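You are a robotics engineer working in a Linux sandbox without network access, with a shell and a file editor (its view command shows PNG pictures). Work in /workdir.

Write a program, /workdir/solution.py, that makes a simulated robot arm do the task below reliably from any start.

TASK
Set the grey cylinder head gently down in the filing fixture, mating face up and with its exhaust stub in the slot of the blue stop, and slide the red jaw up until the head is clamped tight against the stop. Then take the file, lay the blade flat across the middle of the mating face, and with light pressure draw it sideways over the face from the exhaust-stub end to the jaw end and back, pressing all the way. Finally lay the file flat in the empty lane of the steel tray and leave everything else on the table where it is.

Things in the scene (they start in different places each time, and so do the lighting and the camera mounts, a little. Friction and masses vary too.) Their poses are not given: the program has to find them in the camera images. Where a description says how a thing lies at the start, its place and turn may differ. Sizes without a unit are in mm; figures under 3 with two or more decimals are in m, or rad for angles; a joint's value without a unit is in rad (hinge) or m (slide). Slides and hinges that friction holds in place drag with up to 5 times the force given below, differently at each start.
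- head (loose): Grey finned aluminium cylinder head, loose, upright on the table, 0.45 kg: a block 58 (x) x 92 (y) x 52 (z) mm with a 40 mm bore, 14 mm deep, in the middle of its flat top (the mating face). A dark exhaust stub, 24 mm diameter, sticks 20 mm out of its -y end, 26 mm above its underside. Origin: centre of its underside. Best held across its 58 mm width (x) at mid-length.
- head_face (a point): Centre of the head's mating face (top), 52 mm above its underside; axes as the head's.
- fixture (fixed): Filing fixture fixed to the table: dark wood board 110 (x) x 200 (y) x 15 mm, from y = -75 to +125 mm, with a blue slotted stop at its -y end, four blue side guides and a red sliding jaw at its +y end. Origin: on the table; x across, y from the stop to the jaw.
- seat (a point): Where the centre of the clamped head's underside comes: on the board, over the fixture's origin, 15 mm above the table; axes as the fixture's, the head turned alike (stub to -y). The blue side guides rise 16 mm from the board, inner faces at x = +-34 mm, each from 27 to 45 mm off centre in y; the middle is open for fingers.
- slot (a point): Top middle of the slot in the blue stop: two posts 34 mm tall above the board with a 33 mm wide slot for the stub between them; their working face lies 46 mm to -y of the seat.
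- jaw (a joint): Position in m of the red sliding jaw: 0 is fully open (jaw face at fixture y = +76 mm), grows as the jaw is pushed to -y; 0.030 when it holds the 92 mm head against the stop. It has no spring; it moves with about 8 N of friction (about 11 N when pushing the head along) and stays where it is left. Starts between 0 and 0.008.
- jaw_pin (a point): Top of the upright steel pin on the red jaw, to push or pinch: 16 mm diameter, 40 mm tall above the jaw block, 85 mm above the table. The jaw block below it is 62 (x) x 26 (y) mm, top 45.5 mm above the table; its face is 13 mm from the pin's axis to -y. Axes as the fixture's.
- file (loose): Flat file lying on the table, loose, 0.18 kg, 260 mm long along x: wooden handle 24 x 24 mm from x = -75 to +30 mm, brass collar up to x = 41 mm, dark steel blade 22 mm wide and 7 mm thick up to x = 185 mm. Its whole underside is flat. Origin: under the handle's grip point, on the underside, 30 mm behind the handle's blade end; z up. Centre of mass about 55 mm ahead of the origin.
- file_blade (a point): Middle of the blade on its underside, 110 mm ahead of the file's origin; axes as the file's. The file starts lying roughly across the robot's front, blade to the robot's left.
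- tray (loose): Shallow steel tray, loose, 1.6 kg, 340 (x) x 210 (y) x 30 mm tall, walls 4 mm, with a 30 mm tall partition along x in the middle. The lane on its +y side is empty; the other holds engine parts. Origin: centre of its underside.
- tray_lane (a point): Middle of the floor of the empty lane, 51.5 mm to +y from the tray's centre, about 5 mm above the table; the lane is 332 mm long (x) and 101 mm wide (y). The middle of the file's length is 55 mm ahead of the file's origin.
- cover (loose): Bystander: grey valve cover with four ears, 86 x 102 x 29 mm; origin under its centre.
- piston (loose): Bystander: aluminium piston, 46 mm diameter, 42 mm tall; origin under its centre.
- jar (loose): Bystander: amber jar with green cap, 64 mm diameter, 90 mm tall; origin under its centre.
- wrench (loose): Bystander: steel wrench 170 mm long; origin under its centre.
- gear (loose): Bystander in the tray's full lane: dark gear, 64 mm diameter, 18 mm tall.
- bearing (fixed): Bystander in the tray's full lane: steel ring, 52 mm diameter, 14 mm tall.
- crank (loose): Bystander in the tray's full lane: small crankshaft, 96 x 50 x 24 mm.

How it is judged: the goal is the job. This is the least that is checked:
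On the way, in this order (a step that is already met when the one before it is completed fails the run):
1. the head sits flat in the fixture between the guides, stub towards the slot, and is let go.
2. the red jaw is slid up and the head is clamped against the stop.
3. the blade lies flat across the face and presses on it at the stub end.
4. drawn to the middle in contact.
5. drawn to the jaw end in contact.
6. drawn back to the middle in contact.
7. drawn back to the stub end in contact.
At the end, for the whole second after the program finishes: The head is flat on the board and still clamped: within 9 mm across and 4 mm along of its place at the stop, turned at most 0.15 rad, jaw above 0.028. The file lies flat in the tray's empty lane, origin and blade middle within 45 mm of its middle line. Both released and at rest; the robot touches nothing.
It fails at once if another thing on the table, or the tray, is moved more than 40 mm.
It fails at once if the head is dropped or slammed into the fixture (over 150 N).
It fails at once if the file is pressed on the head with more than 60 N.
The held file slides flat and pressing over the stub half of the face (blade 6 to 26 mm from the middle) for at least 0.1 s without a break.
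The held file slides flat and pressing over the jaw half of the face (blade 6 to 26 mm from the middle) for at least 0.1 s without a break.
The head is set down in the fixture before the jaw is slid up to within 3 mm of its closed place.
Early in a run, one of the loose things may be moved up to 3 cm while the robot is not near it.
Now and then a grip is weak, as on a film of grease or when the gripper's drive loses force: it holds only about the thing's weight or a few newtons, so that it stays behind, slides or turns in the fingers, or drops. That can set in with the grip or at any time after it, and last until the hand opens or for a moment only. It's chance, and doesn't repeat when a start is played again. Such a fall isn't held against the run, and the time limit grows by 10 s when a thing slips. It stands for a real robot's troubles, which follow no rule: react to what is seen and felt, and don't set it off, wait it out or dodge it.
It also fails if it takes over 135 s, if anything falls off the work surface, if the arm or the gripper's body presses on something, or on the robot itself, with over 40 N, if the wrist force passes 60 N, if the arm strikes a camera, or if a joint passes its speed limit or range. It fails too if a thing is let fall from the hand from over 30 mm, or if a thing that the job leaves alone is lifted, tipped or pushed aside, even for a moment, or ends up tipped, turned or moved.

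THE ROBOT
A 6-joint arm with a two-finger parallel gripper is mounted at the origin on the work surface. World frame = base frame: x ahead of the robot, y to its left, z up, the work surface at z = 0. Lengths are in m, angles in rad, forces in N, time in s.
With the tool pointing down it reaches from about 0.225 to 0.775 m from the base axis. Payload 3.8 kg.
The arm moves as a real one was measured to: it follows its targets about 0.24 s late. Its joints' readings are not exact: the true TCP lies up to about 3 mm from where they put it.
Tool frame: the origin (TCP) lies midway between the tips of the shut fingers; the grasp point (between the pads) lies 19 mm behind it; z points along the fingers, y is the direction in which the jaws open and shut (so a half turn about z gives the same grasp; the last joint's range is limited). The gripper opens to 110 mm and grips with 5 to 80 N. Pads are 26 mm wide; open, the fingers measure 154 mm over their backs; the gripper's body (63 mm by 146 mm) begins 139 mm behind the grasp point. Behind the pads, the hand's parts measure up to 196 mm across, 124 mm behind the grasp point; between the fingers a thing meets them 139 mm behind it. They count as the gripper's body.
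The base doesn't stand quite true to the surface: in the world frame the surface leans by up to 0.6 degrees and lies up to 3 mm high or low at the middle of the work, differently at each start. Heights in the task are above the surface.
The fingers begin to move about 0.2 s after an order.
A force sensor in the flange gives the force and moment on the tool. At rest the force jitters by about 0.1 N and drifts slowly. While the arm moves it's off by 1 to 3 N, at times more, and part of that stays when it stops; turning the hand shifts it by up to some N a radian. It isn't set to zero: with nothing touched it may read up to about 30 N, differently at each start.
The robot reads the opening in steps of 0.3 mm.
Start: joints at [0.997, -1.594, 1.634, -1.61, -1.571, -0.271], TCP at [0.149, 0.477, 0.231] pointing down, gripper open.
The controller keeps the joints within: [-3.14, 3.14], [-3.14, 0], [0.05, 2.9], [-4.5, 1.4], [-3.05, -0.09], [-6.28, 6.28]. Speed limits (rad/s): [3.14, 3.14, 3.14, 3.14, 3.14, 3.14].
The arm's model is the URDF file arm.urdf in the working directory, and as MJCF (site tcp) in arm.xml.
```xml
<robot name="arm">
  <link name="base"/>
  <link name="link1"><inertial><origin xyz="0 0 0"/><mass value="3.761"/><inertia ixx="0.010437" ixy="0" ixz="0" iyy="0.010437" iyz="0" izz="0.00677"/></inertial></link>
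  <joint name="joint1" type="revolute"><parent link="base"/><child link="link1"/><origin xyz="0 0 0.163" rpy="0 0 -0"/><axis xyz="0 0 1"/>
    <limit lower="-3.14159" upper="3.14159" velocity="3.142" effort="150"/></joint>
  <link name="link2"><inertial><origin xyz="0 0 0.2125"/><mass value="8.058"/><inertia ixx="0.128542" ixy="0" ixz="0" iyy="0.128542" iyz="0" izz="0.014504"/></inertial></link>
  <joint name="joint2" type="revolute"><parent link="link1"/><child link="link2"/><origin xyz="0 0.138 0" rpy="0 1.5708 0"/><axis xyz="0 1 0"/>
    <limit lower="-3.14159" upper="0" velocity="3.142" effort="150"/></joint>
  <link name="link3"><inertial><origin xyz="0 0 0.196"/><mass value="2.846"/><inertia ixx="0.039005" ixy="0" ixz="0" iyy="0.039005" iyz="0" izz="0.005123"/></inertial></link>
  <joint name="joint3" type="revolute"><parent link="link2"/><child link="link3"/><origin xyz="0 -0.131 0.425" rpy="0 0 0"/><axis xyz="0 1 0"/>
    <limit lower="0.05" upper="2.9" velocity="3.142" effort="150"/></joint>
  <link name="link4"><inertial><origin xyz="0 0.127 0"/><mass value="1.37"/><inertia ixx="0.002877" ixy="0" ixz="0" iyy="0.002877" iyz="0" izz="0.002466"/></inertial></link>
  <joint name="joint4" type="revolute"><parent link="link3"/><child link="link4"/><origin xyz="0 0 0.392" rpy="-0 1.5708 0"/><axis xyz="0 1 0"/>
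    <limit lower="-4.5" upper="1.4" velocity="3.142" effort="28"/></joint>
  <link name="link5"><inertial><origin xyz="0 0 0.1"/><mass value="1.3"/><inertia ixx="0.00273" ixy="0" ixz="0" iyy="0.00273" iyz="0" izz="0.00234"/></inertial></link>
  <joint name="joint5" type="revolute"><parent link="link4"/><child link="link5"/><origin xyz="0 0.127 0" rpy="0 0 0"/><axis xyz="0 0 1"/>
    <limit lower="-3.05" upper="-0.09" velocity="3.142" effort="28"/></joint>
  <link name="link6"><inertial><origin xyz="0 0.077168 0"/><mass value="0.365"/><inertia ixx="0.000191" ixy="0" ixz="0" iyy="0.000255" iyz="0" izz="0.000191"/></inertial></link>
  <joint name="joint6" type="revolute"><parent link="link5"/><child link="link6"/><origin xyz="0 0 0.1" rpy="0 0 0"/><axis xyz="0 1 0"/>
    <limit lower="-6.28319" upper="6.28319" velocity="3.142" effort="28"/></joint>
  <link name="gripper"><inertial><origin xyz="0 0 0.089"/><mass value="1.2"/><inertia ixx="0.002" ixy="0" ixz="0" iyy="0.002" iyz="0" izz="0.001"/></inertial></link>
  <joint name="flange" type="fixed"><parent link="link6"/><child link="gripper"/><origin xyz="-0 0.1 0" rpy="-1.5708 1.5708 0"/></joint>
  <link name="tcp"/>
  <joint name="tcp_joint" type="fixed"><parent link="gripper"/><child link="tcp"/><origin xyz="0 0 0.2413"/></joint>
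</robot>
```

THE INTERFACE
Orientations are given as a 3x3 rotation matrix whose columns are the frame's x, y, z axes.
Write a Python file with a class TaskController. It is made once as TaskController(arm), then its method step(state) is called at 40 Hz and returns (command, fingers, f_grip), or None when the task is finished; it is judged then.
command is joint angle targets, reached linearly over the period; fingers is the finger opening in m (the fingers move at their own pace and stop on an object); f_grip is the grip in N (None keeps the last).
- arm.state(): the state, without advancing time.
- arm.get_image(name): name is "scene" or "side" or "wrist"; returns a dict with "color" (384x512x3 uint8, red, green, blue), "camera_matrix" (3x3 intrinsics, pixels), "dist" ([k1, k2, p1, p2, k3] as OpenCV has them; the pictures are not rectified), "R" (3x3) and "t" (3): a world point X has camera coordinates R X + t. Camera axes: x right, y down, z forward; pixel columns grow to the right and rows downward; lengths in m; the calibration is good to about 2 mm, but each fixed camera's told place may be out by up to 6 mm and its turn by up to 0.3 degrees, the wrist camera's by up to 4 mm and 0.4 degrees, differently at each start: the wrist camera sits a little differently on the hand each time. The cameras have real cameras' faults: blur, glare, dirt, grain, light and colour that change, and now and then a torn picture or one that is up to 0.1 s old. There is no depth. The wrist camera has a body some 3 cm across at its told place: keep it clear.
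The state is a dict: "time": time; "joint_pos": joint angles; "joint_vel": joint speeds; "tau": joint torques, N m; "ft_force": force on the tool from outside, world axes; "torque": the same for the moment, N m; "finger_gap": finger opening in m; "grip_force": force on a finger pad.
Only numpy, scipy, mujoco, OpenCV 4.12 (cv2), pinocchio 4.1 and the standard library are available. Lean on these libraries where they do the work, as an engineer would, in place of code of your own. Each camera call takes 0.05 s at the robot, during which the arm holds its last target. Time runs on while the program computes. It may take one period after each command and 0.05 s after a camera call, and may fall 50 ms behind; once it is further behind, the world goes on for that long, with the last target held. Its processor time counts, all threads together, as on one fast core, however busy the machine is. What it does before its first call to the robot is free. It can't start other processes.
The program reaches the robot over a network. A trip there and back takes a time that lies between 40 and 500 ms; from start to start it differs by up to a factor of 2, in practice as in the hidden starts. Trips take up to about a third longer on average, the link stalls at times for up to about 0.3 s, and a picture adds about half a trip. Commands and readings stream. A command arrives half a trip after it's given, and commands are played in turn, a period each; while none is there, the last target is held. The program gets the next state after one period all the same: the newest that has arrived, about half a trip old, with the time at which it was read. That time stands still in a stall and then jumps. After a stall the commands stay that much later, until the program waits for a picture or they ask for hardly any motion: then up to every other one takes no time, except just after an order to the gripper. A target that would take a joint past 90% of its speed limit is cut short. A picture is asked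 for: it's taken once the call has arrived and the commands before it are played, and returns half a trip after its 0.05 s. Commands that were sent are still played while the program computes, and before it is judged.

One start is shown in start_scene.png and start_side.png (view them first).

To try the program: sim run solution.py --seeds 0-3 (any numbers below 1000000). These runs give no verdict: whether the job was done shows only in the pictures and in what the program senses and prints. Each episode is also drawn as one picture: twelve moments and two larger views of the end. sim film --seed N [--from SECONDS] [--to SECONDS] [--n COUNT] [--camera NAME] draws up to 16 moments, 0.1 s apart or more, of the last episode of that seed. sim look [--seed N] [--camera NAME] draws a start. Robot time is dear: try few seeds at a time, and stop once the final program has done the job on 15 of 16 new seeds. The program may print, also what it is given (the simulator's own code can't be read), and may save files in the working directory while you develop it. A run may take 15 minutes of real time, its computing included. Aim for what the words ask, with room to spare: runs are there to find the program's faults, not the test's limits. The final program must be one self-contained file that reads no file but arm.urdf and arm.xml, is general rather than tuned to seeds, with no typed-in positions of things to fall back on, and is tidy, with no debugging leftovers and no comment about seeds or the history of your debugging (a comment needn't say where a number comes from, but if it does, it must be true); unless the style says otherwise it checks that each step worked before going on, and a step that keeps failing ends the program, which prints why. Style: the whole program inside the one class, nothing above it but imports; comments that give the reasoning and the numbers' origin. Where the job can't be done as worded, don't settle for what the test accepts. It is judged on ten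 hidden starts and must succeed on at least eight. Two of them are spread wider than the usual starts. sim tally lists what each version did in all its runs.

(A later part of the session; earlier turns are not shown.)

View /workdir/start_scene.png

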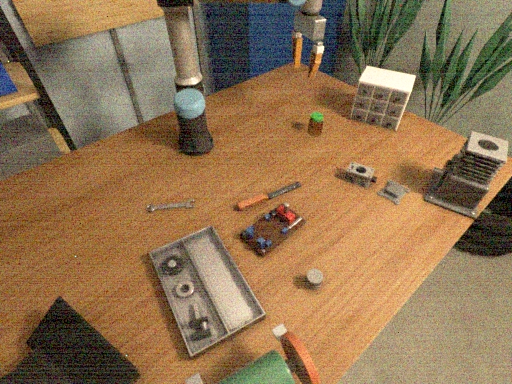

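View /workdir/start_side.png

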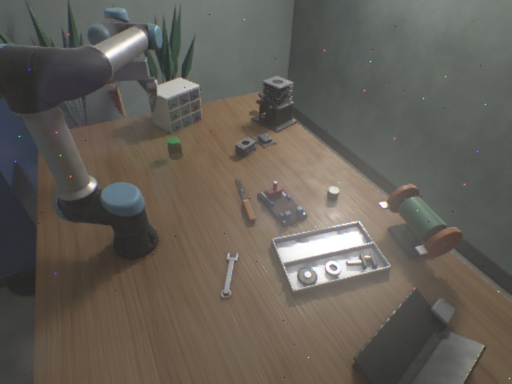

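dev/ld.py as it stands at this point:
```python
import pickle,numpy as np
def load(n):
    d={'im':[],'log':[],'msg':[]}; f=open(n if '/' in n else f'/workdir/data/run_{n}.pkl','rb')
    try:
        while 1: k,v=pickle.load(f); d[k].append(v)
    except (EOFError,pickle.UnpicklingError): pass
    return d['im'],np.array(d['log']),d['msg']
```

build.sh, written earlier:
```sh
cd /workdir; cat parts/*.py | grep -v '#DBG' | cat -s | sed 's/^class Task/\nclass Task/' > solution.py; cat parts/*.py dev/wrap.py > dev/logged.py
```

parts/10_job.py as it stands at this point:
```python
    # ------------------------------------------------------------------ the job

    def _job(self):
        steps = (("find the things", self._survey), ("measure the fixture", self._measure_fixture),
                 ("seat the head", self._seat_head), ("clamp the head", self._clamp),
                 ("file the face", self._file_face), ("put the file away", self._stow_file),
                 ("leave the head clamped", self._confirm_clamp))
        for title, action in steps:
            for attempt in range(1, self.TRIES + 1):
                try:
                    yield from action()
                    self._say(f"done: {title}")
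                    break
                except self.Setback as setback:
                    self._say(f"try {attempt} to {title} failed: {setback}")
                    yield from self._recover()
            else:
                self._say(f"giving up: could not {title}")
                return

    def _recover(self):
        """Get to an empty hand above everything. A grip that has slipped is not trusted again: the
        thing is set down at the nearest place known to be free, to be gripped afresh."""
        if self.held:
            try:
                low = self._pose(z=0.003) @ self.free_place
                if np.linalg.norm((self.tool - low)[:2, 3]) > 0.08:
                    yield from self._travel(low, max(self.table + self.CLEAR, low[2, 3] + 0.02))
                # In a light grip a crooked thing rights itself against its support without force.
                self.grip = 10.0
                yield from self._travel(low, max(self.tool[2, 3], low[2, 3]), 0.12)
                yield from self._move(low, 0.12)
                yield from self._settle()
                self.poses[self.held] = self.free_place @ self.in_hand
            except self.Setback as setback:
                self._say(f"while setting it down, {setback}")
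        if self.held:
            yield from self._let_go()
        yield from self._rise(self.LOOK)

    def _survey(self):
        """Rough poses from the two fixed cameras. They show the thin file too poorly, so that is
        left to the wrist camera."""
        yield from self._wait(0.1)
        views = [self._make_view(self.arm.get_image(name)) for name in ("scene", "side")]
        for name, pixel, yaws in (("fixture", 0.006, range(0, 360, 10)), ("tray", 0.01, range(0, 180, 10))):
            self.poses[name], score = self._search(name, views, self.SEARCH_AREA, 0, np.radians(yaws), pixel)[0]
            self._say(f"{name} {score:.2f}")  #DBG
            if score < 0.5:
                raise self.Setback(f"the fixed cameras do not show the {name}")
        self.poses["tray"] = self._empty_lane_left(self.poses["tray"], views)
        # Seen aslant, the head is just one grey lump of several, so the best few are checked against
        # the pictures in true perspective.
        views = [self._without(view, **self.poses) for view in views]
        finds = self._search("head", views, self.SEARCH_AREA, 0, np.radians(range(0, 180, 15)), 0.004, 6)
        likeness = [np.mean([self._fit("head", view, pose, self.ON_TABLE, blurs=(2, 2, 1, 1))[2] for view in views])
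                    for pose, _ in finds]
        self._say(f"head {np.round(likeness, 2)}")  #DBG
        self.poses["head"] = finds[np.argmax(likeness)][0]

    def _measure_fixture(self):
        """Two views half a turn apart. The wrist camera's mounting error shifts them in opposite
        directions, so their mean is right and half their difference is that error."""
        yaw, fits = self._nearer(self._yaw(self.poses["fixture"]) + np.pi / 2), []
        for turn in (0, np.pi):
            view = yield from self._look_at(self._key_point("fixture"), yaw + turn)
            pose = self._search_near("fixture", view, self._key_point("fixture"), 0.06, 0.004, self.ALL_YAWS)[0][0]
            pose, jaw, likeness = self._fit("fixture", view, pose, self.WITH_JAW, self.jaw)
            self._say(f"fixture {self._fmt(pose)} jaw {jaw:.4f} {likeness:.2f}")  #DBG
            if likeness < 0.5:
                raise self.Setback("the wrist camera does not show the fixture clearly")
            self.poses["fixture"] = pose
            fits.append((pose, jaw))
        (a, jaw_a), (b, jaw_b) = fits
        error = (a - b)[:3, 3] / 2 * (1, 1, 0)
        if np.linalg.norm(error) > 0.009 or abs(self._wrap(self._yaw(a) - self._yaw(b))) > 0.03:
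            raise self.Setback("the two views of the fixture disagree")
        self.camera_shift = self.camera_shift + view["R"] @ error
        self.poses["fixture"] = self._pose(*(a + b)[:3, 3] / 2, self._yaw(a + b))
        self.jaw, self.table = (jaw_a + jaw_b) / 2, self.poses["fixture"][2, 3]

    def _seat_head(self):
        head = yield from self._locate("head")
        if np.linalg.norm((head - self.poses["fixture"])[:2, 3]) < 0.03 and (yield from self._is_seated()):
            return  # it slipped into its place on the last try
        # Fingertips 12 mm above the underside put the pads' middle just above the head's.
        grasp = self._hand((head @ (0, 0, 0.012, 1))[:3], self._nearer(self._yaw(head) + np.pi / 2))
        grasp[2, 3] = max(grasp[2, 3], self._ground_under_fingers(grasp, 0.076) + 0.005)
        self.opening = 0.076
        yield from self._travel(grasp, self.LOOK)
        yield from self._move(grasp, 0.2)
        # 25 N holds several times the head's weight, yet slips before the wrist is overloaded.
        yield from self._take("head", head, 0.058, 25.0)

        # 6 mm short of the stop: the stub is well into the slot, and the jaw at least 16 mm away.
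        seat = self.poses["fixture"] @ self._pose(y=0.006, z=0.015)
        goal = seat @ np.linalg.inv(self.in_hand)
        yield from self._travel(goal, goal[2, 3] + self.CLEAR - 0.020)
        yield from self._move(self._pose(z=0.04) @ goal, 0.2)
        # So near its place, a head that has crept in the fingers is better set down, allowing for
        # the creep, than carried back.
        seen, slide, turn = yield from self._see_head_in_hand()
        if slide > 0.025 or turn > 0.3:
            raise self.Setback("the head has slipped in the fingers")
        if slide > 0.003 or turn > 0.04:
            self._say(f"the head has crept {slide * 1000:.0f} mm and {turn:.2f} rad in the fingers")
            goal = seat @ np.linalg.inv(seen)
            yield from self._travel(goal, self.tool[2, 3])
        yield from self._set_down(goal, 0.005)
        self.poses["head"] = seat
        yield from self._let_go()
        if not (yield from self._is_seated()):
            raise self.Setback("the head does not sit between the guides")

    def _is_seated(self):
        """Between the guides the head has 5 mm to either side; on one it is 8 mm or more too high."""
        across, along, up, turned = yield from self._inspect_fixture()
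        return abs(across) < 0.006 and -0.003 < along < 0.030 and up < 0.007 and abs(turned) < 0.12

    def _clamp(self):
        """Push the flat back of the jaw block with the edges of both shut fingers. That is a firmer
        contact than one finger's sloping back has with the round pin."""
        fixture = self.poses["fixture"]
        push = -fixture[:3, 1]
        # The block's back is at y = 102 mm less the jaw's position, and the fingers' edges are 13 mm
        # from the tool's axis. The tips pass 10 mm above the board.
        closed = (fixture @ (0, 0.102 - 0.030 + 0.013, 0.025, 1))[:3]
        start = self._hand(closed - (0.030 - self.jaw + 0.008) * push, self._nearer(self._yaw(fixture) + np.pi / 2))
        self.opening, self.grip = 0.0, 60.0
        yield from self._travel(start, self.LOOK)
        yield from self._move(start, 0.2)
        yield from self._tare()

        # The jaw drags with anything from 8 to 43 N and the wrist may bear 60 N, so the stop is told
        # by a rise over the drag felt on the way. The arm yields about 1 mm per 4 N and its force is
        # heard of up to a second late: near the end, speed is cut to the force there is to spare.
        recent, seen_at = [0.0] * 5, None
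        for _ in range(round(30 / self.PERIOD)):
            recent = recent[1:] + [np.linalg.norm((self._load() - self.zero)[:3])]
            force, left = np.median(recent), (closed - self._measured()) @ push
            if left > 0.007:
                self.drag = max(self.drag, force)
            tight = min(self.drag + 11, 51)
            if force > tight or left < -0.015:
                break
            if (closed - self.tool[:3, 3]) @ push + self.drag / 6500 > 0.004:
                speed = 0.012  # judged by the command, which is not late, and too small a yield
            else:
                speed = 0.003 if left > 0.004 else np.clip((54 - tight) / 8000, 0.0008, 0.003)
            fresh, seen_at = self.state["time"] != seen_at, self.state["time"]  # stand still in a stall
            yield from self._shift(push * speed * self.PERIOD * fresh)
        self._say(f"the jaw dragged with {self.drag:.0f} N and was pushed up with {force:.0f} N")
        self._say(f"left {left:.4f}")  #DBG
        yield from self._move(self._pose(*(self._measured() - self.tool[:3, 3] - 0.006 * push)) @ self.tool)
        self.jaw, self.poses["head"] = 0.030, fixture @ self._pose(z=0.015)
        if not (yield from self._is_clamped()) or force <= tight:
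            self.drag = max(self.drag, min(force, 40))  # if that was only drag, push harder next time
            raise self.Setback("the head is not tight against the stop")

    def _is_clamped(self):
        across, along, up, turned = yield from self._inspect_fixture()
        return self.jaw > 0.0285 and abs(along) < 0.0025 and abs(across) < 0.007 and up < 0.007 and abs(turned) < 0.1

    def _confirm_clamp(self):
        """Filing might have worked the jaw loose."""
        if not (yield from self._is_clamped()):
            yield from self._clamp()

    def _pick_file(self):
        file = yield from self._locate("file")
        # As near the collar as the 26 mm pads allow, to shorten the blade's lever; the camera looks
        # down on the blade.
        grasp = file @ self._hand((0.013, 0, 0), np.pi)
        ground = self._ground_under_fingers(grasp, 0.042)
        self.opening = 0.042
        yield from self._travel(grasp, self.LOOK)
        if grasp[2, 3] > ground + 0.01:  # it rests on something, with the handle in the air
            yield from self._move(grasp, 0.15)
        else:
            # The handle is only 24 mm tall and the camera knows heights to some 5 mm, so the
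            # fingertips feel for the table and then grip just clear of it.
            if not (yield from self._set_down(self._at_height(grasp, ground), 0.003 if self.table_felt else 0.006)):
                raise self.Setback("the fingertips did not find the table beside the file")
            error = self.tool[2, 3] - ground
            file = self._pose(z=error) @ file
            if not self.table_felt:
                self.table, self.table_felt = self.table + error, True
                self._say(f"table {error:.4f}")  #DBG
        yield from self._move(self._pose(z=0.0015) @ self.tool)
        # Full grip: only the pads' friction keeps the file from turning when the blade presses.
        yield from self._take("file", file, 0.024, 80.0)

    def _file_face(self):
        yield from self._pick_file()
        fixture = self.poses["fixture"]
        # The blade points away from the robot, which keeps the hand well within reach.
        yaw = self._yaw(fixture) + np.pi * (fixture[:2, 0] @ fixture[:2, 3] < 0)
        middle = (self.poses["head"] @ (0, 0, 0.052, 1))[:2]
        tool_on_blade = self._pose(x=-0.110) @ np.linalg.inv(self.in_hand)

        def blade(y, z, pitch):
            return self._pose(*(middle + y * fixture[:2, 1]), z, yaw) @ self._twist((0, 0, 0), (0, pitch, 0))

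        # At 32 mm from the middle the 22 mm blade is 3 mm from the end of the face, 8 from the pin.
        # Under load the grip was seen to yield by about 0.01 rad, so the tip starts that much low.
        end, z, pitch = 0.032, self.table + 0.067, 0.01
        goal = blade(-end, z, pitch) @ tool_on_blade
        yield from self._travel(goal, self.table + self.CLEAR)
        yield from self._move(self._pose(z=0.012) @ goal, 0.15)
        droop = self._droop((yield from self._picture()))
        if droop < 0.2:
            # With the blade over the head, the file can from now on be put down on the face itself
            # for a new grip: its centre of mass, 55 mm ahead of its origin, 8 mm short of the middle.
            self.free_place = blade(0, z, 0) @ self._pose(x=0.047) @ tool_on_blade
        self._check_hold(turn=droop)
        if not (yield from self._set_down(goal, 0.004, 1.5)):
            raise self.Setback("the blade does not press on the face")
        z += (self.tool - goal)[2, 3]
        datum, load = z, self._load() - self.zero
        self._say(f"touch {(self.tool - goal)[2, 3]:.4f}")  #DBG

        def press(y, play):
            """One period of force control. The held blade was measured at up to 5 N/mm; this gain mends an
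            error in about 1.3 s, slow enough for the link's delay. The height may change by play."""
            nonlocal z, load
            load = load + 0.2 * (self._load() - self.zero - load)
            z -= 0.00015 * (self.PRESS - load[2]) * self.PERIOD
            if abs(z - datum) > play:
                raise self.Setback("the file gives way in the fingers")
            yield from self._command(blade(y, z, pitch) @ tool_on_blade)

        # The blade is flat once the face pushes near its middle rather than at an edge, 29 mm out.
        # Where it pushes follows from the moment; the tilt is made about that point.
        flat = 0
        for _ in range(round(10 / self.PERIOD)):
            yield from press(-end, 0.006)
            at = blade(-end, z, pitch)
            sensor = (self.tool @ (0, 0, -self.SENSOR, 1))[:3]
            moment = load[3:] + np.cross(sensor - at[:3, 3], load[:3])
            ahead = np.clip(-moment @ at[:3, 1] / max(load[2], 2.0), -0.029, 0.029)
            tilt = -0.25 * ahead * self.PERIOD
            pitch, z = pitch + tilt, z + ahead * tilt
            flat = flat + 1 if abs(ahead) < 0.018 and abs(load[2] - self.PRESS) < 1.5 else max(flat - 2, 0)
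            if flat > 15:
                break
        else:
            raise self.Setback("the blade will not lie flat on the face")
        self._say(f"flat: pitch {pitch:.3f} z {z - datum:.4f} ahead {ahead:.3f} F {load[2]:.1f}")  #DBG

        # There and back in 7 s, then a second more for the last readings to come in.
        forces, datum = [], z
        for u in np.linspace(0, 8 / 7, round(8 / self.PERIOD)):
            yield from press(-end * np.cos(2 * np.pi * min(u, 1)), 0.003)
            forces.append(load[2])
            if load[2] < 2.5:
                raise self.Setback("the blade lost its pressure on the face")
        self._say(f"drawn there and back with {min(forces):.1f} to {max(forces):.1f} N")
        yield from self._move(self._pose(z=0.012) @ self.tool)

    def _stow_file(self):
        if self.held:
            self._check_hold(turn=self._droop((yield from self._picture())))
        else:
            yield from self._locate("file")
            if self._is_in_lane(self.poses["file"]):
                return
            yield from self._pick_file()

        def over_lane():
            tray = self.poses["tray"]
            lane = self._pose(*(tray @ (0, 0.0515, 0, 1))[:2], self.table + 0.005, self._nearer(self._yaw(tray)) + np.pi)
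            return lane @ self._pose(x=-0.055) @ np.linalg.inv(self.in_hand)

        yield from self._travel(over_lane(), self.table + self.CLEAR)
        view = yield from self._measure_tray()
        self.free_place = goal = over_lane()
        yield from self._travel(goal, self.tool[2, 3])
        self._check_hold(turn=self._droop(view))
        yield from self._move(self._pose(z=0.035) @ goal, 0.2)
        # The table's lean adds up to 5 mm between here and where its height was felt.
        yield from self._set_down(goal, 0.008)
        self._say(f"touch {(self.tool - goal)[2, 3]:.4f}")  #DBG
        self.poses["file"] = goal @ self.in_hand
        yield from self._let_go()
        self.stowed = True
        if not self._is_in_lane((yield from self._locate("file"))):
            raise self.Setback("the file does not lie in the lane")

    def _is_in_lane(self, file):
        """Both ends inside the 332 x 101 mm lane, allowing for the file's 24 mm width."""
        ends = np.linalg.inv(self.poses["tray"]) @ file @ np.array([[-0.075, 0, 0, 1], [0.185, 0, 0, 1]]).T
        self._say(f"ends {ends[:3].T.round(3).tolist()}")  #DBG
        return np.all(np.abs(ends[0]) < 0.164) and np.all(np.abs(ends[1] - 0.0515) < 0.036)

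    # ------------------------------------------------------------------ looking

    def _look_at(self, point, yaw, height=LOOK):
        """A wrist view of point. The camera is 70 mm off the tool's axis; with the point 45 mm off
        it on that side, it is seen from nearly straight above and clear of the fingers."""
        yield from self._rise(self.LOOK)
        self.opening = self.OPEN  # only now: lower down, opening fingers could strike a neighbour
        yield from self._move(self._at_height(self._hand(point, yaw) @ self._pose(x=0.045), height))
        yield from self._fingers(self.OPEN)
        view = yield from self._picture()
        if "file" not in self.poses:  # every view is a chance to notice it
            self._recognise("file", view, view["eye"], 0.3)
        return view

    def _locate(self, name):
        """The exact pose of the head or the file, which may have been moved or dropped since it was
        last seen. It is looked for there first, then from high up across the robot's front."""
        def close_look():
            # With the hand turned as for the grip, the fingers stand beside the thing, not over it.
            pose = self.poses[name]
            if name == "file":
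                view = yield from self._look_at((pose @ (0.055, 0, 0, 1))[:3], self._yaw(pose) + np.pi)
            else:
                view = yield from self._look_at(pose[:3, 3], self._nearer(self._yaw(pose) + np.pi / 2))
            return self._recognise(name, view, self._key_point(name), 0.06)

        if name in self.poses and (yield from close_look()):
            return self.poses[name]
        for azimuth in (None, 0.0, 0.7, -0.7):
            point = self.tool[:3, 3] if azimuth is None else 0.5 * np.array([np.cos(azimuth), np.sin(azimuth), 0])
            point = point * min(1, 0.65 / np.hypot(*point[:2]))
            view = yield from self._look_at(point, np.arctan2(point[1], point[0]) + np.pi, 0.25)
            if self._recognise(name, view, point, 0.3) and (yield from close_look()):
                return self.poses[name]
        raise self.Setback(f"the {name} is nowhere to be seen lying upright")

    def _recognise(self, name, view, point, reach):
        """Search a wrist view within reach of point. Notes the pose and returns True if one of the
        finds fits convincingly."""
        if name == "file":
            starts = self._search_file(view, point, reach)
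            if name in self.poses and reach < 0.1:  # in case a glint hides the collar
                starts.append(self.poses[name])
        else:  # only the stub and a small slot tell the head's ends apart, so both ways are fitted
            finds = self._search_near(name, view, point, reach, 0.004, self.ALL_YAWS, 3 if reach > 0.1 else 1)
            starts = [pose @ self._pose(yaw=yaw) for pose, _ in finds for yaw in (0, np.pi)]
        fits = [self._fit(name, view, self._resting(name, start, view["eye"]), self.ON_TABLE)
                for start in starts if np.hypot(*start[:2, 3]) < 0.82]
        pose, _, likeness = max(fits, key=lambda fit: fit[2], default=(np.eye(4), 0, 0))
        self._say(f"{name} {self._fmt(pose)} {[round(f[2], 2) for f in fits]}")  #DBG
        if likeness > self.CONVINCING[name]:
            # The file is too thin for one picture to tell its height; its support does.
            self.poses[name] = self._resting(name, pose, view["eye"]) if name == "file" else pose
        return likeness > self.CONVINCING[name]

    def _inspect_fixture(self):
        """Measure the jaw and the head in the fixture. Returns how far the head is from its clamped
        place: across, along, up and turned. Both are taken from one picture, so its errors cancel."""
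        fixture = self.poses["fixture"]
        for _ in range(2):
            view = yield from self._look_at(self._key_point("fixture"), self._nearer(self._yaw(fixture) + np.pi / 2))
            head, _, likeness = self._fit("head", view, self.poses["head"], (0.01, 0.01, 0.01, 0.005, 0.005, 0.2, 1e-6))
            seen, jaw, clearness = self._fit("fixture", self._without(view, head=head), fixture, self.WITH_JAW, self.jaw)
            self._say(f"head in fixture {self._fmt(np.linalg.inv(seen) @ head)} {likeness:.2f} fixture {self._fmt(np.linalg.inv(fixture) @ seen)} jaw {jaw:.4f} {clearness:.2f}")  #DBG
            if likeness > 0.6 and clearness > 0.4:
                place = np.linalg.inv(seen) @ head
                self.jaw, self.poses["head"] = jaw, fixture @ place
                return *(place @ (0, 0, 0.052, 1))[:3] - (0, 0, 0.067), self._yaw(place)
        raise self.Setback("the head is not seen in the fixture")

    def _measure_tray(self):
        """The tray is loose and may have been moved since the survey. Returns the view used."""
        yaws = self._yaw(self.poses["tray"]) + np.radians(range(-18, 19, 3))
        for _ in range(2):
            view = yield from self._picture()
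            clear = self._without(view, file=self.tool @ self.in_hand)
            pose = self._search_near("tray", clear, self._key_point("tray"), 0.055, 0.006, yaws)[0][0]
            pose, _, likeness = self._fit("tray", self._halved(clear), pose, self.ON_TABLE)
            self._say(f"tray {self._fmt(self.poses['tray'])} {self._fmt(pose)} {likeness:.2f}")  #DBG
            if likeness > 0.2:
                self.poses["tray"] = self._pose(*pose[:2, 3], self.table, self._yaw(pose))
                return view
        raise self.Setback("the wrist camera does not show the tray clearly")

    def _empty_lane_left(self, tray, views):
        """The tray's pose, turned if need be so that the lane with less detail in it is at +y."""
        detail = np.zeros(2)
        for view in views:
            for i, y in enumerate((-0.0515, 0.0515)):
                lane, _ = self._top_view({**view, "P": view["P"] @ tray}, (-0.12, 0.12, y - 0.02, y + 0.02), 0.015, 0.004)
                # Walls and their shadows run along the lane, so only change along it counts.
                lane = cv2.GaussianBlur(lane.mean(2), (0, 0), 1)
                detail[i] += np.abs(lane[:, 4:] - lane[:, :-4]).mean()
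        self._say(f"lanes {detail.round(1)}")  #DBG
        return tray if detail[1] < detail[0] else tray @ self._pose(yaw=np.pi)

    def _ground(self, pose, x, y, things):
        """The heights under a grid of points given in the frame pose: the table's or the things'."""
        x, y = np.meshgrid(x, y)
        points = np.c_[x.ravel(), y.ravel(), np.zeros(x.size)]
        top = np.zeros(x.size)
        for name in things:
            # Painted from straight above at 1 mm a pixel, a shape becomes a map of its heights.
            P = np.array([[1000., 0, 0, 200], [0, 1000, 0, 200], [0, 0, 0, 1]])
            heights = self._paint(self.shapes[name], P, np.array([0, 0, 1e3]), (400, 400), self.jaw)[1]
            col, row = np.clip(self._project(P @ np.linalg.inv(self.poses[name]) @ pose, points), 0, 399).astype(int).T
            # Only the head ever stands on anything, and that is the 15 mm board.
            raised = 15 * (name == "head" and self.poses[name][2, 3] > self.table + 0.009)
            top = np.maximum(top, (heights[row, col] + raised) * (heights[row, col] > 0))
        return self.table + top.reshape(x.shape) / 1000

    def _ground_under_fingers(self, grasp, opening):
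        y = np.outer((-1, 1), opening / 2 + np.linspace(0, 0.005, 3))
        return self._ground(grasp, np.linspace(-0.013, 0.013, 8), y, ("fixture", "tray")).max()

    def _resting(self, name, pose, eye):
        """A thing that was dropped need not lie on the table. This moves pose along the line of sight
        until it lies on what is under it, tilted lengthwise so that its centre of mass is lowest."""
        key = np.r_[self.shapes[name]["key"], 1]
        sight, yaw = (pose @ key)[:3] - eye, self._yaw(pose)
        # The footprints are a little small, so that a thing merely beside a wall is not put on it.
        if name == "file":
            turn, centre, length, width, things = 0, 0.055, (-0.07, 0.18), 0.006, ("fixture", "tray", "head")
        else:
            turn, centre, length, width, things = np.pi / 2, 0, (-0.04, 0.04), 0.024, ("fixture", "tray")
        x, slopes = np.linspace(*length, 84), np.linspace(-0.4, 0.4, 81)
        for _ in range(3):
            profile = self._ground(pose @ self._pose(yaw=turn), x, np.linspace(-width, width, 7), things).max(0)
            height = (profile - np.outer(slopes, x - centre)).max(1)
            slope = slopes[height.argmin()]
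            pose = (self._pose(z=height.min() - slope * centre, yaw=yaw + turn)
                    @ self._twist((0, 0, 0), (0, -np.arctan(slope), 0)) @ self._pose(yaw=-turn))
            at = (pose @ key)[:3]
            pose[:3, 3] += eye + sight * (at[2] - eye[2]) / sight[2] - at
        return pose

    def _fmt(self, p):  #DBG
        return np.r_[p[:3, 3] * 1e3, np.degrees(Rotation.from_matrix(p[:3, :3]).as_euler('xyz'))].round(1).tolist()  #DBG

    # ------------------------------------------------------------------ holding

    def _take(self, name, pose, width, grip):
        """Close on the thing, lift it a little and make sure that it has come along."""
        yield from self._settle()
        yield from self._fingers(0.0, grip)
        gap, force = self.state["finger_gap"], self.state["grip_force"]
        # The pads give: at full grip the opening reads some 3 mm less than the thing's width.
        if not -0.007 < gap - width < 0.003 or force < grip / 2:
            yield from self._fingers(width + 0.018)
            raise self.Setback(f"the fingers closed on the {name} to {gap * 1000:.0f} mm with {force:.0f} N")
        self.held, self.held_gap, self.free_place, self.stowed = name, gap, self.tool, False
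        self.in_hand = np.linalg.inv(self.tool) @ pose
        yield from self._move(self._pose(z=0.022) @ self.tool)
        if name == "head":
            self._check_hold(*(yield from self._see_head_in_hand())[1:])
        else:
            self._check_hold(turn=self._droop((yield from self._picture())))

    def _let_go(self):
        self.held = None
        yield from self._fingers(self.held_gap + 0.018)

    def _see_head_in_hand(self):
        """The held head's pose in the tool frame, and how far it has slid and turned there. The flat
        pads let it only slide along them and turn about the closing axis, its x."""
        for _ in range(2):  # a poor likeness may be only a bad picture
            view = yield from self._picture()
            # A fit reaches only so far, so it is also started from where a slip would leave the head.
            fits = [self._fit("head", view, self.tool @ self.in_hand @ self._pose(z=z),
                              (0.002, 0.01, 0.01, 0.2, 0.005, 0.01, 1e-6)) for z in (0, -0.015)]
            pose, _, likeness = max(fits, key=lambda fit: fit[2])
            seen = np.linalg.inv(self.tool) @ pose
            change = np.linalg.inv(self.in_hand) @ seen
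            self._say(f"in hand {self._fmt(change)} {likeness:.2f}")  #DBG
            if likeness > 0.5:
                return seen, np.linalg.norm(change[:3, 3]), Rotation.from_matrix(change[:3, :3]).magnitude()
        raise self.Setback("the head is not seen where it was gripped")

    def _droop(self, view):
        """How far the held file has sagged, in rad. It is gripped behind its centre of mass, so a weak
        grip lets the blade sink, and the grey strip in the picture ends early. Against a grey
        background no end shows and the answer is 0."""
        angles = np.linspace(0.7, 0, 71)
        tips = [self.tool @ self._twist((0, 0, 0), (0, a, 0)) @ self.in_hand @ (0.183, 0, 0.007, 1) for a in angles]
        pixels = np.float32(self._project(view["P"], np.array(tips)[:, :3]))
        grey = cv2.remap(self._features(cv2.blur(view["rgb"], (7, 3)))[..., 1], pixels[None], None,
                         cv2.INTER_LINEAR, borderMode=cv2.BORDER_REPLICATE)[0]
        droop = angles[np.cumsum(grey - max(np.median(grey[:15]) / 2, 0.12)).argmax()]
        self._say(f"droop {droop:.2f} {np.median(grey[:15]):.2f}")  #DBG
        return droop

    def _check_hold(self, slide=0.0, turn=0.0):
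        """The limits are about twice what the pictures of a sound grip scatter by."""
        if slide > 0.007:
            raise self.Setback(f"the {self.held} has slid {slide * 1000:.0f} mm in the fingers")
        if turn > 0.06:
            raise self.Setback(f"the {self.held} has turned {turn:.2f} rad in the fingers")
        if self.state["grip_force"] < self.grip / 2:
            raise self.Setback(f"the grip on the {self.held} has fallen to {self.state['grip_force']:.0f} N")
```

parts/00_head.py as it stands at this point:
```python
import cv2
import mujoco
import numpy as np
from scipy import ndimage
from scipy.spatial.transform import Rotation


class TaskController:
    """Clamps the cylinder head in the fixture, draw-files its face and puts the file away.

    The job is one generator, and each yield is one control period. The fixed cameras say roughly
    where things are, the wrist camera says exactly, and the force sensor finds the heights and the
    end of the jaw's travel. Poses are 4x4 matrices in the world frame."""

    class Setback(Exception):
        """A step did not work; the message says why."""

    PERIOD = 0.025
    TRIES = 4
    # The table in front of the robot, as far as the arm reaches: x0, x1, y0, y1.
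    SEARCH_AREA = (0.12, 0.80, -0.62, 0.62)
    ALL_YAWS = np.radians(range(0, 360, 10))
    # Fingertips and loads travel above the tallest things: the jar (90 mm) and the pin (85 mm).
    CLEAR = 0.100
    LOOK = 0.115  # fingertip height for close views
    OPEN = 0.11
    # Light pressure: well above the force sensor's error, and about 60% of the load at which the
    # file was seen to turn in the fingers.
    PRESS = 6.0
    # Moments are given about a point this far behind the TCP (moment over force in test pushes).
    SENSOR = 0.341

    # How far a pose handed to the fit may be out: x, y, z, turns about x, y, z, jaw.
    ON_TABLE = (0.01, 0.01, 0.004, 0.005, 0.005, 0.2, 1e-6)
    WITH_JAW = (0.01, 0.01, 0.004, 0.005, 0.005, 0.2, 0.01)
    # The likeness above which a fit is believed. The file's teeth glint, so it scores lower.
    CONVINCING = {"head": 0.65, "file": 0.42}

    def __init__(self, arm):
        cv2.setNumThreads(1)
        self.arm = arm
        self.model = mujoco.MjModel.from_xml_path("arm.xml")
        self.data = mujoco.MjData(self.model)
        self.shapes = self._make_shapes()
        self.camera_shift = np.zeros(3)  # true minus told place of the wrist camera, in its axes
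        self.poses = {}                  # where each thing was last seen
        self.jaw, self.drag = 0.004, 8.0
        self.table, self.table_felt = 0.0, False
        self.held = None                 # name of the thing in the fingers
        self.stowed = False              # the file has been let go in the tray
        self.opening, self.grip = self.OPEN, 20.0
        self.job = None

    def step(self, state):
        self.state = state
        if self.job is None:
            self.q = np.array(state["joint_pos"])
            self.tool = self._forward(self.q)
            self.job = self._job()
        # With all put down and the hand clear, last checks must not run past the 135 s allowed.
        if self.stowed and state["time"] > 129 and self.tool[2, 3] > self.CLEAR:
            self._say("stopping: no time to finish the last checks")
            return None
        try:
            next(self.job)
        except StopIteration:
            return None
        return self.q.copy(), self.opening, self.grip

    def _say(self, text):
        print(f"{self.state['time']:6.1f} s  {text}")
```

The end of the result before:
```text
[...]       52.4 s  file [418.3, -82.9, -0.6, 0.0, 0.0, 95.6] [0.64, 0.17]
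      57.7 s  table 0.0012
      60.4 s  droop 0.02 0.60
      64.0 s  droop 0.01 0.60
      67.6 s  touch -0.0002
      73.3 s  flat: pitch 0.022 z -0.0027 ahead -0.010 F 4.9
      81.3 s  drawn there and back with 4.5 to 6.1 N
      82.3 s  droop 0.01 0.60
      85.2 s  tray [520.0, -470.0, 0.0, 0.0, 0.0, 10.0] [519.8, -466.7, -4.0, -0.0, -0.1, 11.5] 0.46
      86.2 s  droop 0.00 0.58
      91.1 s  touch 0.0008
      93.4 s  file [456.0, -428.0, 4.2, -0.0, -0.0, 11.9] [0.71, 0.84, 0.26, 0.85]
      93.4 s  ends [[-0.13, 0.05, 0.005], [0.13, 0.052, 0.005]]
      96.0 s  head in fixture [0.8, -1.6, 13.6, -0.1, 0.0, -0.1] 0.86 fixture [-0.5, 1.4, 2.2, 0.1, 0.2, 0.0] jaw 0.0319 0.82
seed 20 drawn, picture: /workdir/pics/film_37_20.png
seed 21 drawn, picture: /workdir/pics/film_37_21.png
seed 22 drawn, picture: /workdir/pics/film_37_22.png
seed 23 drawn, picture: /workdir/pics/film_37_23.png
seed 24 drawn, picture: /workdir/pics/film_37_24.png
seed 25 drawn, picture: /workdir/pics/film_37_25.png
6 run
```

```bash
cd /workdir; cat > dev/lv.py <<'E'
import sys,numpy as np
from ld import load
np.set_printoptions(precision=0,suppress=True,linewidth=220)
for n in sys.argv[1:]:
    ims,L,ms=load(n)
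    for k,(t,m) in enumerate(ms):
        if not m.startswith('touch') or 'flat' not in ms[k+1][1]: continue
        t1=ms[k+1][0]; i=np.searchsorted(L[:,0],t); 
        j=i-45; z=L[j-20:j,7:13].mean(0); yaw=L[i,15]+np.pi; u=np.array([np.cos(yaw),np.sin(yaw),0]); v=np.array([-u[1],u[0],0])
        print(n,m,ms[k+1][1])
        R=[]
        for a in np.arange(t,t1+(7.5 if ms[k+1][1].startswith('flat') else 0),.7):
            w=L[(L[:,0]>=a)&(L[:,0]<a+.7)]; d=w[:,7:13].mean(0)-z
            R.append([(a-t1)*10,d[2]*10,d[:3]@u*10,-d[3:]@v/d[2]*1e3,-(d[3:]@v+.341*d[:3]@u)/d[2]*1e3,(w[:,3].mean()-L[i,3])*1e4])
        for name,r in zip(['t*10','Fz*10','Fu*10','M/F','full','dz*10'],np.array(R).T): print('  %6s'%name,' '.join('%4.0f'%x for x in r))
E
python dev/lv.py 8476e 17ab6 32f5e 7350a e40ba 43928
```

```text
8476e touch 0.0007 try 1 to file the face failed: the blade will not lie flat on the face
    t*10 -100  -93  -86  -79  -72  -65  -58  -51  -44  -37  -30  -23  -16   -9   -2
   Fz*10   21   16   19   22   23   29   40   55   46   38   45   65   65   49   40
   Fu*10   -2    5    1   -3   -6   -6   -8  -11   -9   -8   -9  -17  -16  -11   -8
     M/F   53  171   77   54   54   39    6  -18   -1   35   19  -19  -15   24   40
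    full   85   59   65   99  136  113   71   51   68  106   89   70   69  102  110
   dz*10   -1   -3   -4   -7  -14  -24  -29  -27  -24  -25  -30  -30  -27  -25  -22
8476e touch -0.0014 flat: pitch 0.037 z -0.0029 ahead -0.016 F 4.7
    t*10  -61  -54  -47  -40  -33  -26  -19  -12   -5    2    9   16   23   30   37   44   51   58   65   72
   Fz*10   34   17   25   39   43   44   46   46   49   48   48   50   54   55   57   56   58   57   58   60
   Fu*10   -6    3   -3   -9  -12  -13  -13  -13  -14  -12   -0   -1   -0    1    1    1   -0   -1   -0   -0
     M/F    8  171   63  -15  -12  -14  -16  -15  -14    5   79   76   74   74   76   79   69   73   74   73
    full   70  121  100   67   84   88   82   81   86   87   79   85   74   68   69   71   71   82   74   76
   dz*10    0   -0   -5   -6   -5   -5   -5   -4   -3   -4   -5   -7   -8   -8   -9  -10  -10  -11  -11  -11
17ab6 touch 0.0012 flat: pitch 0.029 z -0.0035 ahead -0.013 F 6.4
    t*10  -78  -71  -64  -57  -50  -43  -36  -29  -22  -15   -8   -1    6   13   20   27   34   41   48   55   62   69
   Fz*10   23   19   24   30   47   45   35   54   59   44   50   69   63   57   51   52   53   61   64   65   69   67
   Fu*10   -1    6   -1   -5  -10  -10   -7  -12  -14  -10  -12  -20   -4    3    2    3    2    0    1    2    2    4
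     M/F   72  187   83   24  -16   -9   33  -10  -18   19   13  -26   50   77   87   87   85   67   69   70   69   73
    full   91   72   96   84   57   69  103   64   64   93   92   70   69   59   77   70   72   65   63   59   59   51
   dz*10   -2   -5   -7  -12  -12  -10  -12  -15  -12  -11  -16  -16  -16  -16  -17  -18  -19  -20  -20  -20  -19  -19
32f5e touch -0.0002 flat: pitch 0.008 z -0.0016 ahead 0.007 F 4.8
    t*10  -34  -27  -20  -13   -6    1    8   15   22   29   36   43   50   57   64   71
   Fz*10   30   18   27   40   47   49   44   45   44   47   52   56   60   65   70   70
   Fu*10   -6    6   -3   -9  -11  -12    1    1   -1   -0    1    1    2   -0    1    3
     M/F   60  207   74   28   24   23  118  123  127  121  112  101   95   90   86   87
    full  125   96  110  105  104  106  109  114  132  121  106   95   86   91   79   72
   dz*10   -4   -9  -12  -15  -17  -18  -20  -22  -23  -24  -26  -26  -26  -26  -25  -24
7350a touch 0.0001 flat: pitch 0.016 z -0.0024 ahead -0.005 F 4.7
    t*10  -48  -41  -34  -27  -20  -13   -6    1    8   15   22   29   36   43   50   57   64   71
   Fz*10   19   16   29   35   37   40   45   46   44   44   47   49   50   54   55   55   59   58
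   Fu*10   -4   -0   -8   -9  -11  -12  -15  -12   -2    1   -1    0   -1   -1   -0   -1   -0    0
     M/F   58  118  -12  -11   -7   -5  -11    3   70   74   71   70   67   65   68   70   69   71
    full  136  124   80   77   93  101  100   92   85   63   79   70   73   70   70   79   71   69
   dz*10   -4  -11  -14  -14  -14  -15  -17  -19  -20  -22  -23  -24  -26  -26  -27  -27  -27  -27
e40ba touch 0.0012 flat: pitch -0.001 z -0.0021 ahead -0.009 F 5.5
    t*10  -41  -34  -27  -20  -13   -6    1    8   15   22   29   36   43   50   57   64   71
   Fz*10   31   19   24   33   39   53   70   63   66   69   72   71   66   58   48   46   51
   Fu*10   -7    3   -4  -10  -12  -15  -21   -5   -2   -3   -2   -2   -2   -3   -1   -2   -2
     M/F   43  159   64   28   19    2  -24   51   62   64   67   71   72   72   83   84   76
    full  123  114  119  129  121  101   78   76   70   78   75   79   82   90   92   99   86
   dz*10   -3   -9  -13  -20  -27  -31  -31  -31  -30  -30  -29  -28  -27  -26  -27  -29  -30
43928 touch -0.0002 flat: pitch 0.022 z -0.0027 ahead -0.010 F 4.9
    t*10  -57  -50  -43  -36  -29  -22  -15   -8   -1    6   13   20   27   34   41   48   55   62   69
   Fz*10   22   14   25   36   40   44   47   48   49   49   47   47   47   51   54   54   57   57   59
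   Fu*10   -4    1   -7   -8  -10  -10  -10  -11  -11   -3   -0    1   -2    0    0   -1   -0   -1    1
     M/F   47  146    0   -7   -3   -4   -4   -2    2   51   70   73   74   70   64   69   69   71   70
    full  106  112   96   70   78   71   66   75   76   73   73   69   88   68   61   76   71   77   67
   dz*10   -4  -11  -18  -20  -20  -19  -18  -16  -16  -17  -19  -20  -21  -22  -23  -24  -24  -25  -25
```

```bash
cd /workdir; python - <<'E'
s=open('parts/10_job.py').read()
i=s.index("    def _file_face"); j=s.index("    def _stow_file")
s=s[:i]+'''    def _file_face(self):
        yield from self._pick_file()
        fixture = self.poses["fixture"]
        # The blade points away from the robot, which keeps the hand well within reach.
        yaw = self._yaw(fixture) + np.pi * (fixture[:2, 0] @ fixture[:2, 3] < 0)
        middle = (self.poses["head"] @ (0, 0, 0.052, 1))[:2]
        lever = 0.110 - self.FILE_GRIP  # from the grip to the middle of the blade

        def on_face(y, z):
            """The point of the face under the blade's middle, x along the blade."""
            return self._pose(*(middle + y * fixture[:2, 1]), z, yaw)

        def tool_for(y, z, tilt):
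            """The tool with its grip at height z, tilted about the grip to bear down on the blade."""
            return (on_face(y, z) @ self._twist((-lever, 0, 0), (0, tilt, 0))
                    @ self._pose(x=-self.FILE_GRIP) @ np.linalg.inv(self.in_hand))

        # At 32 mm from the middle the 22 mm blade is 3 mm from the end of the face, 8 from the pin.
        end, z, tilt = 0.032, self.table + 0.067, 0.005
        goal = tool_for(-end, z, tilt)
        yield from self._travel(goal, self.table + self.CLEAR)
        yield from self._move(self._pose(z=0.012) @ goal, 0.15)
        droop = self._droop((yield from self._picture()))
        if droop < 0.2:
            # With the blade over the head, the file can from now on be put down on the face itself
            # for a new grip, its centre of mass (55 mm ahead of its origin) 8 mm short of the middle.
            self.free_place = on_face(0, z) @ self._pose(x=-0.063) @ np.linalg.inv(self.in_hand)
        self._check_hold(turn=droop)
        if not (yield from self._set_down(goal, 0.004, 1.5)):
            raise self.Setback("the blade does not press on the face")
        z += (self.tool - goal)[2, 3]
        touched, load = z, self._load() - self.zero
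        self._say(f"touch {(self.tool - goal)[2, 3]:.4f}")  #DBG

        def press(y, gain, sliding):
            """One period of force control; returns how far ahead of the blade's middle the face pushes.

            The pads yield to a moment, so tilting the hand sets the force. The grip's height decides
            whether the blade lies flat: too low and it bears on the face's near edge, too high and on
            the far one, each 29 mm from the middle. Both gains are small for the link's delay."""
            nonlocal z, tilt, load
            load = load + 0.2 * (self._load() - self.zero - load)
            face, force = on_face(y, z), load[:3]
            if sliding:  # friction then acts across the blade, so force read along it is only error
                force = force - face[:3, 0] * (force @ face[:3, 0])
            moment = load[3:] + np.cross((self.tool @ (0, 0, -self.SENSOR, 1) - face[:, 3])[:3], force)
            ahead = np.clip(-moment @ face[:3, 1] / max(force[2], 1.5), -0.029, 0.029)
            rise = -gain * ahead * self.PERIOD
            z += rise
            tilt += rise / (lever + ahead) + 0.0022 * (self.PRESS - force[2]) * self.PERIOD
            if abs(z - touched) > 0.006 or abs(tilt) > 0.1:
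                raise self.Setback("the file gives way in the fingers")
            yield from self._command(tool_for(y, z, tilt))
            return ahead

        # The blade is flat once the push has come off the edge at which it began.
        centred = 0
        for _ in range(round(12 / self.PERIOD)):
            ahead = yield from press(-end, 0.02 if centred < 6 else 0.01, False)
            centred += abs(ahead) < 0.018 and load[2] > 2.5
            if centred > 12 and abs(load[2] - self.PRESS) < 1.5:
                break
        else:
            raise self.Setback("the blade will not lie flat on the face")
        self._say(f"flat: tilt {tilt:.3f} z {z - touched:.4f} ahead {ahead:.3f} F {load[2]:.1f}")  #DBG

        # There and back in 7 s, then a second more for the last readings to come in.
        forces = []
        for t in np.arange(0, 8, self.PERIOD):
            yield from press(-end * np.cos(2 * np.pi * min(t / 7, 1)), 0.01, t > 1.5)
            forces.append(load[2])
            if load[2] < 2.5:
                raise self.Setback("the blade lost its pressure on the face")
        self._say(f"the blade was drawn there and back with {min(forces):.1f} to {max(forces):.1f} N")
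        self._say(f"tilt {tilt:.3f} z {z - touched:.4f}")  #DBG
        yield from self._move(tool_for(-end, z + 0.012, 0))

'''+s[j:]
s=s.replace('''        # As near the collar as the 26 mm pads allow, to shorten the blade's lever; the camera looks
        # down on the blade.
        grasp = file @ self._hand((0.013, 0, 0), np.pi)''','''        grasp = file @ self._hand((self.FILE_GRIP, 0, 0), np.pi)  # the camera looks down on the blade''')
open('parts/10_job.py','w').write(s)
s=open('parts/00_head.py').read()
s=s.replace('''    # Light pressure: well above the force sensor's error, and about 60% of the load at which the
    # file was seen to turn in the fingers.
''','''    # Along the file: as near the collar as the 26 mm pads allow, to shorten the blade's lever.
    FILE_GRIP = 0.013
    # Light pressure: twice the force sensor's error in motion, and little for the pads to hold.
''')
open('parts/00_head.py','w').write(s)
E
sh dev/build.sh; cat > dev/f.sh <<'E'
grep -v -e 'done:' -e 'lanes' -e 'head \[ *0\.' -e 's  fixture' -e 'file \[0.0' -e 'tray 0' -e 'head in fixture' -e ' left ' -e 's  table' -e 'drawn, pic' -e 'printed'
E
sim run dev/logged.py --seeds 23-26 > data/out2.txt; sh dev/f.sh < data/out2.txt; python dev/lv.py $(grep ' id ' data/out2.txt | cut -c8-)
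```

```text
seed 23: ran (91.27 s, 2.03 s of it while the program computed)
  peaks (forces smoothed over 0.04 s; joint_speed as a share of its limit): {'wrist_N': 34.15, 'joint_speed': 0.77}
    id 8476e
       7.9 s  file [699.4, -44.4, -0.4, -0.0, -0.0, 59.6] [-0.05, 0.1, 0.07, 0.05]
      10.7 s  file [260.3, 412.0, 2.7, -0.0, -0.0, 137.9] [0.01]
      10.7 s  head [512.2, 410.8, 4.9, 0.0, 0.0, -48.1] [0.94, 0.77]
      15.6 s  in hand [1.0, -0.4, -0.5, 0.9, -0.0, -0.0] 0.88
      19.4 s  in hand [0.9, -0.9, 0.3, 0.1, 0.0, 0.1] 0.80
      33.6 s  the jaw dragged with 14 N and was pushed up with 25 N
      35.4 s  file [609.6, 86.5, 17.1, 0.0, 4.6, 63.1] [0.29, 0.19, 0.05, 0.31]
      41.2 s  file [439.7, -40.8, 4.6, 0.0, 0.0, 101.7] [0.9]
      41.2 s  file [439.7, -40.8, 4.6, 0.0, 0.0, 101.7] [0.9]
      44.1 s  file [439.2, -41.4, 4.9, 0.0, 0.0, 101.8] [0.81, 0.82]
      52.4 s  droop 0.00 0.53
      56.5 s  droop 0.00 0.52
      59.4 s  touch 0.0020
      65.7 s  flat: tilt 0.003 z -0.0034 ahead -0.007 F 6.6
      73.7 s  the blade was drawn there and back with 4.5 to 8.1 N
      73.7 s  tilt 0.002 z -0.0033
      74.6 s  droop 0.00 0.53
      78.0 s  tray [470.0, -320.0, 0.0, 0.0, 0.0, 0.0] [467.4, -319.5, 5.1, -0.1, -0.0, -2.5] 0.54
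      78.9 s  droop 0.00 0.49
      84.0 s  touch 0.0006
      86.2 s  file [417.6, -265.2, 9.6, 0.0, -0.0, -2.7] [0.63, 0.2, 0.65]
      86.2 s  ends [[-0.127, 0.052, 0.005], [0.133, 0.051, 0.005]]
seed 24: ran (88.67 s, 1.45 s of it while the program computed)
  peaks (forces smoothed over 0.04 s; joint_speed as a share of its limit): {'wrist_N': 32.45, 'joint_speed': 0.78}
    id e40ba
       4.6 s  file [558.7, 66.2, 3.2, 0.1, -0.1, 115.0] [0.73]
      11.8 s  head [429.9, 387.7, 2.9, -0.1, -0.0, 139.5] [0.87, 0.8]
      16.7 s  in hand [-0.1, -0.8, -0.4, -1.0, 0.0, -0.1] 0.80
      21.0 s  in hand [-0.3, -0.8, -0.1, -0.7, 0.0, 0.1] 0.94
      36.8 s  the jaw dragged with 14 N and was pushed up with 25 N
      41.5 s  file [557.5, 61.6, 1.0, 0.0, 0.0, 115.0] [0.71, 0.72]
      49.1 s  droop 0.01 0.46
      55.1 s  droop 0.00 0.48
      58.3 s  touch 0.0015
      60.9 s  flat: tilt 0.017 z -0.0006 ahead 0.029 F 4.5
      68.9 s  the blade was drawn there and back with 4.5 to 6.2 N
      68.9 s  tilt 0.012 z -0.0024
      69.9 s  droop 0.00 0.48
      73.3 s  tray [570.0, -400.0, 0.0, 0.0, 0.0, 10.0] [568.1, -400.6, -5.0, 0.0, -0.0, 7.6] 0.47
      74.3 s  droop 0.00 0.44
      81.0 s  touch -0.0043
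      83.3 s  file [508.3, -356.5, 3.7, 0.0, -0.0, 7.3] [0.48, 0.46, 0.29, 0.69]
      83.3 s  ends [[-0.128, 0.052, 0.005], [0.132, 0.051, 0.005]]
seed 25: ran (95.41 s, 1.36 s of it while the program computed)
  peaks (forces smoothed over 0.04 s; joint_speed as a share of its limit): {'wrist_N': 28.89, 'joint_speed': 0.75}
    id 43928
       4.9 s  file [431.2, -102.8, -0.5, 0.0, 0.0, 92.9] [0.52]
      12.0 s  head [471.7, 289.5, 0.1, 0.0, 0.0, 46.9] [0.95, 0.85]
      16.9 s  in hand [-0.3, 1.2, -1.1, -0.0, 0.0, 0.1] 0.79
      21.0 s  in hand [-0.3, 1.4, -2.0, 0.2, 0.0, 0.1] 0.81
      36.7 s  the jaw dragged with 13 N and was pushed up with 24 N
      42.5 s  file [418.3, -82.8, 0.9, 0.0, -0.0, 95.7] [0.62, 0.15]
      49.9 s  try 1 to file the face failed: the fingers closed on the file to 22 mm with 25 N
      51.4 s  file [419.9, -82.1, 1.2, 0.0, -0.0, 96.5] [0.63, 0.64]
      58.4 s  droop 0.02 0.58
      62.1 s  droop 0.02 0.60
      66.0 s  touch -0.0005
      70.1 s  flat: tilt 0.026 z -0.0006 ahead 0.008 F 4.5
      78.1 s  the blade was drawn there and back with 4.4 to 6.2 N
      78.1 s  tilt 0.040 z -0.0008
      79.1 s  droop 0.02 0.60
      82.0 s  tray [520.0, -470.0, 0.0, 0.0, 0.0, 10.0] [519.7, -466.7, -3.9, -0.0, -0.1, 11.5] 0.46
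      82.8 s  droop 0.00 0.58
      88.1 s  touch 0.0004
      90.5 s  file [455.5, -428.0, 4.6, -0.0, -0.0, 11.9] [0.74, 0.84, 0.24, 0.85]
      90.5 s  ends [[-0.13, 0.05, 0.005], [0.13, 0.052, 0.005]]
seed 26: ran (89.43 s, 1.33 s of it while the program computed)
  peaks (forces smoothed over 0.04 s; joint_speed as a share of its limit): {'wrist_N': 29.38, 'joint_speed': 0.76}
    id 5468a
       4.7 s  file [561.1, -21.4, 0.8, 0.1, -0.0, 105.7] [0.81]
      12.0 s  head [489.1, 434.0, -1.5, 0.0, -0.0, 43.2] [0.96, 0.84]
      17.1 s  in hand [0.1, 0.4, -1.5, -0.0, 0.0, 0.0] 0.86
      21.4 s  in hand [0.3, 0.3, -1.1, -0.1, 0.0, -0.0] 0.82
      37.4 s  the jaw dragged with 11 N and was pushed up with 23 N
      43.5 s  file [559.9, -19.7, 0.5, 0.0, -0.0, 106.5] [0.73, 0.16, 0.74]
      52.4 s  droop 0.00 0.50
      56.4 s  droop 0.00 0.47
      59.6 s  touch 0.0016
      62.1 s  flat: tilt 0.027 z 0.0005 ahead 0.025 F 4.5
      70.1 s  the blade was drawn there and back with 4.6 to 5.8 N
      70.1 s  tilt 0.022 z -0.0017
      71.1 s  droop 0.00 0.49
      74.8 s  tray [470.0, -430.0, 0.0, 0.0, 0.0, -10.0] [459.8, -439.9, -1.5, -0.0, 0.0, -10.4] 0.58
      75.8 s  droop 0.00 0.49
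      81.3 s  touch 0.0006
      83.8 s  file [417.4, -379.2, 2.9, 0.0, -0.0, -10.8] [0.71, 0.17, 0.75]
      83.8 s  ends [[-0.128, 0.053, 0.005], [0.132, 0.051, 0.005]]
4 run
8476e touch 0.0020 flat: tilt 0.003 z -0.0034 ahead -0.007 F 6.6
    t*10  -63  -56  -49  -42  -35  -28  -21  -14   -7    0    7   14   21   28   35   42   49   56   63   70
   Fz*10   33   25   40   49   50   50   53   55   64   82   64   52   51   60   67   65   68   69   68   65
   Fu*10   -5    3   -8  -11  -11  -14  -14  -13  -16  -19   -0    2   -0    0   -0    2    0    1    1    2
     M/F   66  163   50   38   42   38   36   33   12   -9   82  105  111   99   91   98   84   81   84   87
    full  117  129  120  113  118  130  125  113   96   72   82   92  111   98   92   89   83   76   78   78
   dz*10   -2   -6  -10  -14  -18  -22  -26  -30  -33  -33  -31  -32  -33  -34  -34  -35  -35  -34  -33  -33
e40ba touch 0.0015 flat: tilt 0.017 z -0.0006 ahead 0.029 F 4.5
    t*10  -26  -19  -12   -5    2    9   16   23   30   37   44   51   58   65   72
   Fz*10   31   23   32   45   52   51   52   54   58   57   57   56   51   51   56
   Fu*10   -7    4   -5  -12  -13   -2   -1   -2   -1   -2    0   -1   -1   -2   -3
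     M/F   42  161   59   31   38  117  117  113  107  110  117  113  118  114  103
    full  116  106  112  123  125  128  123  126  111  120  115  121  128  126  124
   dz*10   -1   -3   -4   -6   -8  -10  -12  -13  -15  -16  -17  -19  -21  -22  -23
43928 touch -0.0005 flat: tilt 0.026 z -0.0006 ahead 0.008 F 4.5
    t*10  -41  -34  -27  -20  -13   -6    1    8   15   22   29   36   43   50   57   64   71
   Fz*10   34   23   26   35   40   46   50   49   50   51   48   51   56   57   58   62   63
   Fu*10   -5    4   -1   -7   -9  -10  -11    2    2    1    0    2    1    4    0    2    4
     M/F   11  146   74    6    4    4    6   77   79   80   89   85   77   81   83   81   80
    full   63   85   84   73   85   76   78   64   66   75   86   72   69   60   81   69   60
   dz*10   -0   -1   -3   -4   -5   -6   -7   -7   -7   -7   -7   -8   -8   -8   -8   -8   -8
5468a touch 0.0016 flat: tilt 0.027 z 0.0005 ahead 0.025 F 4.5
    t*10  -25  -18  -11   -4    3   10   17   24   31   38   45   52   59   66   73
   Fz*10   35   24   33   47   52   50   51   51   51   53   51   53   55   53   56
   Fu*10   -3    7   -2   -9   -6    2    3    1    2    0    1    2    3    4    2
     M/F   43  160   67   47   75  132  134  129  129  125  131  127  124  125  121
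    full   74   61   85  114  112  119  115  124  114  122  127  116  105  101  108
   dz*10    2    4    5    5    3    1   -0   -2   -4   -7   -9  -11  -13  -15  -15
```

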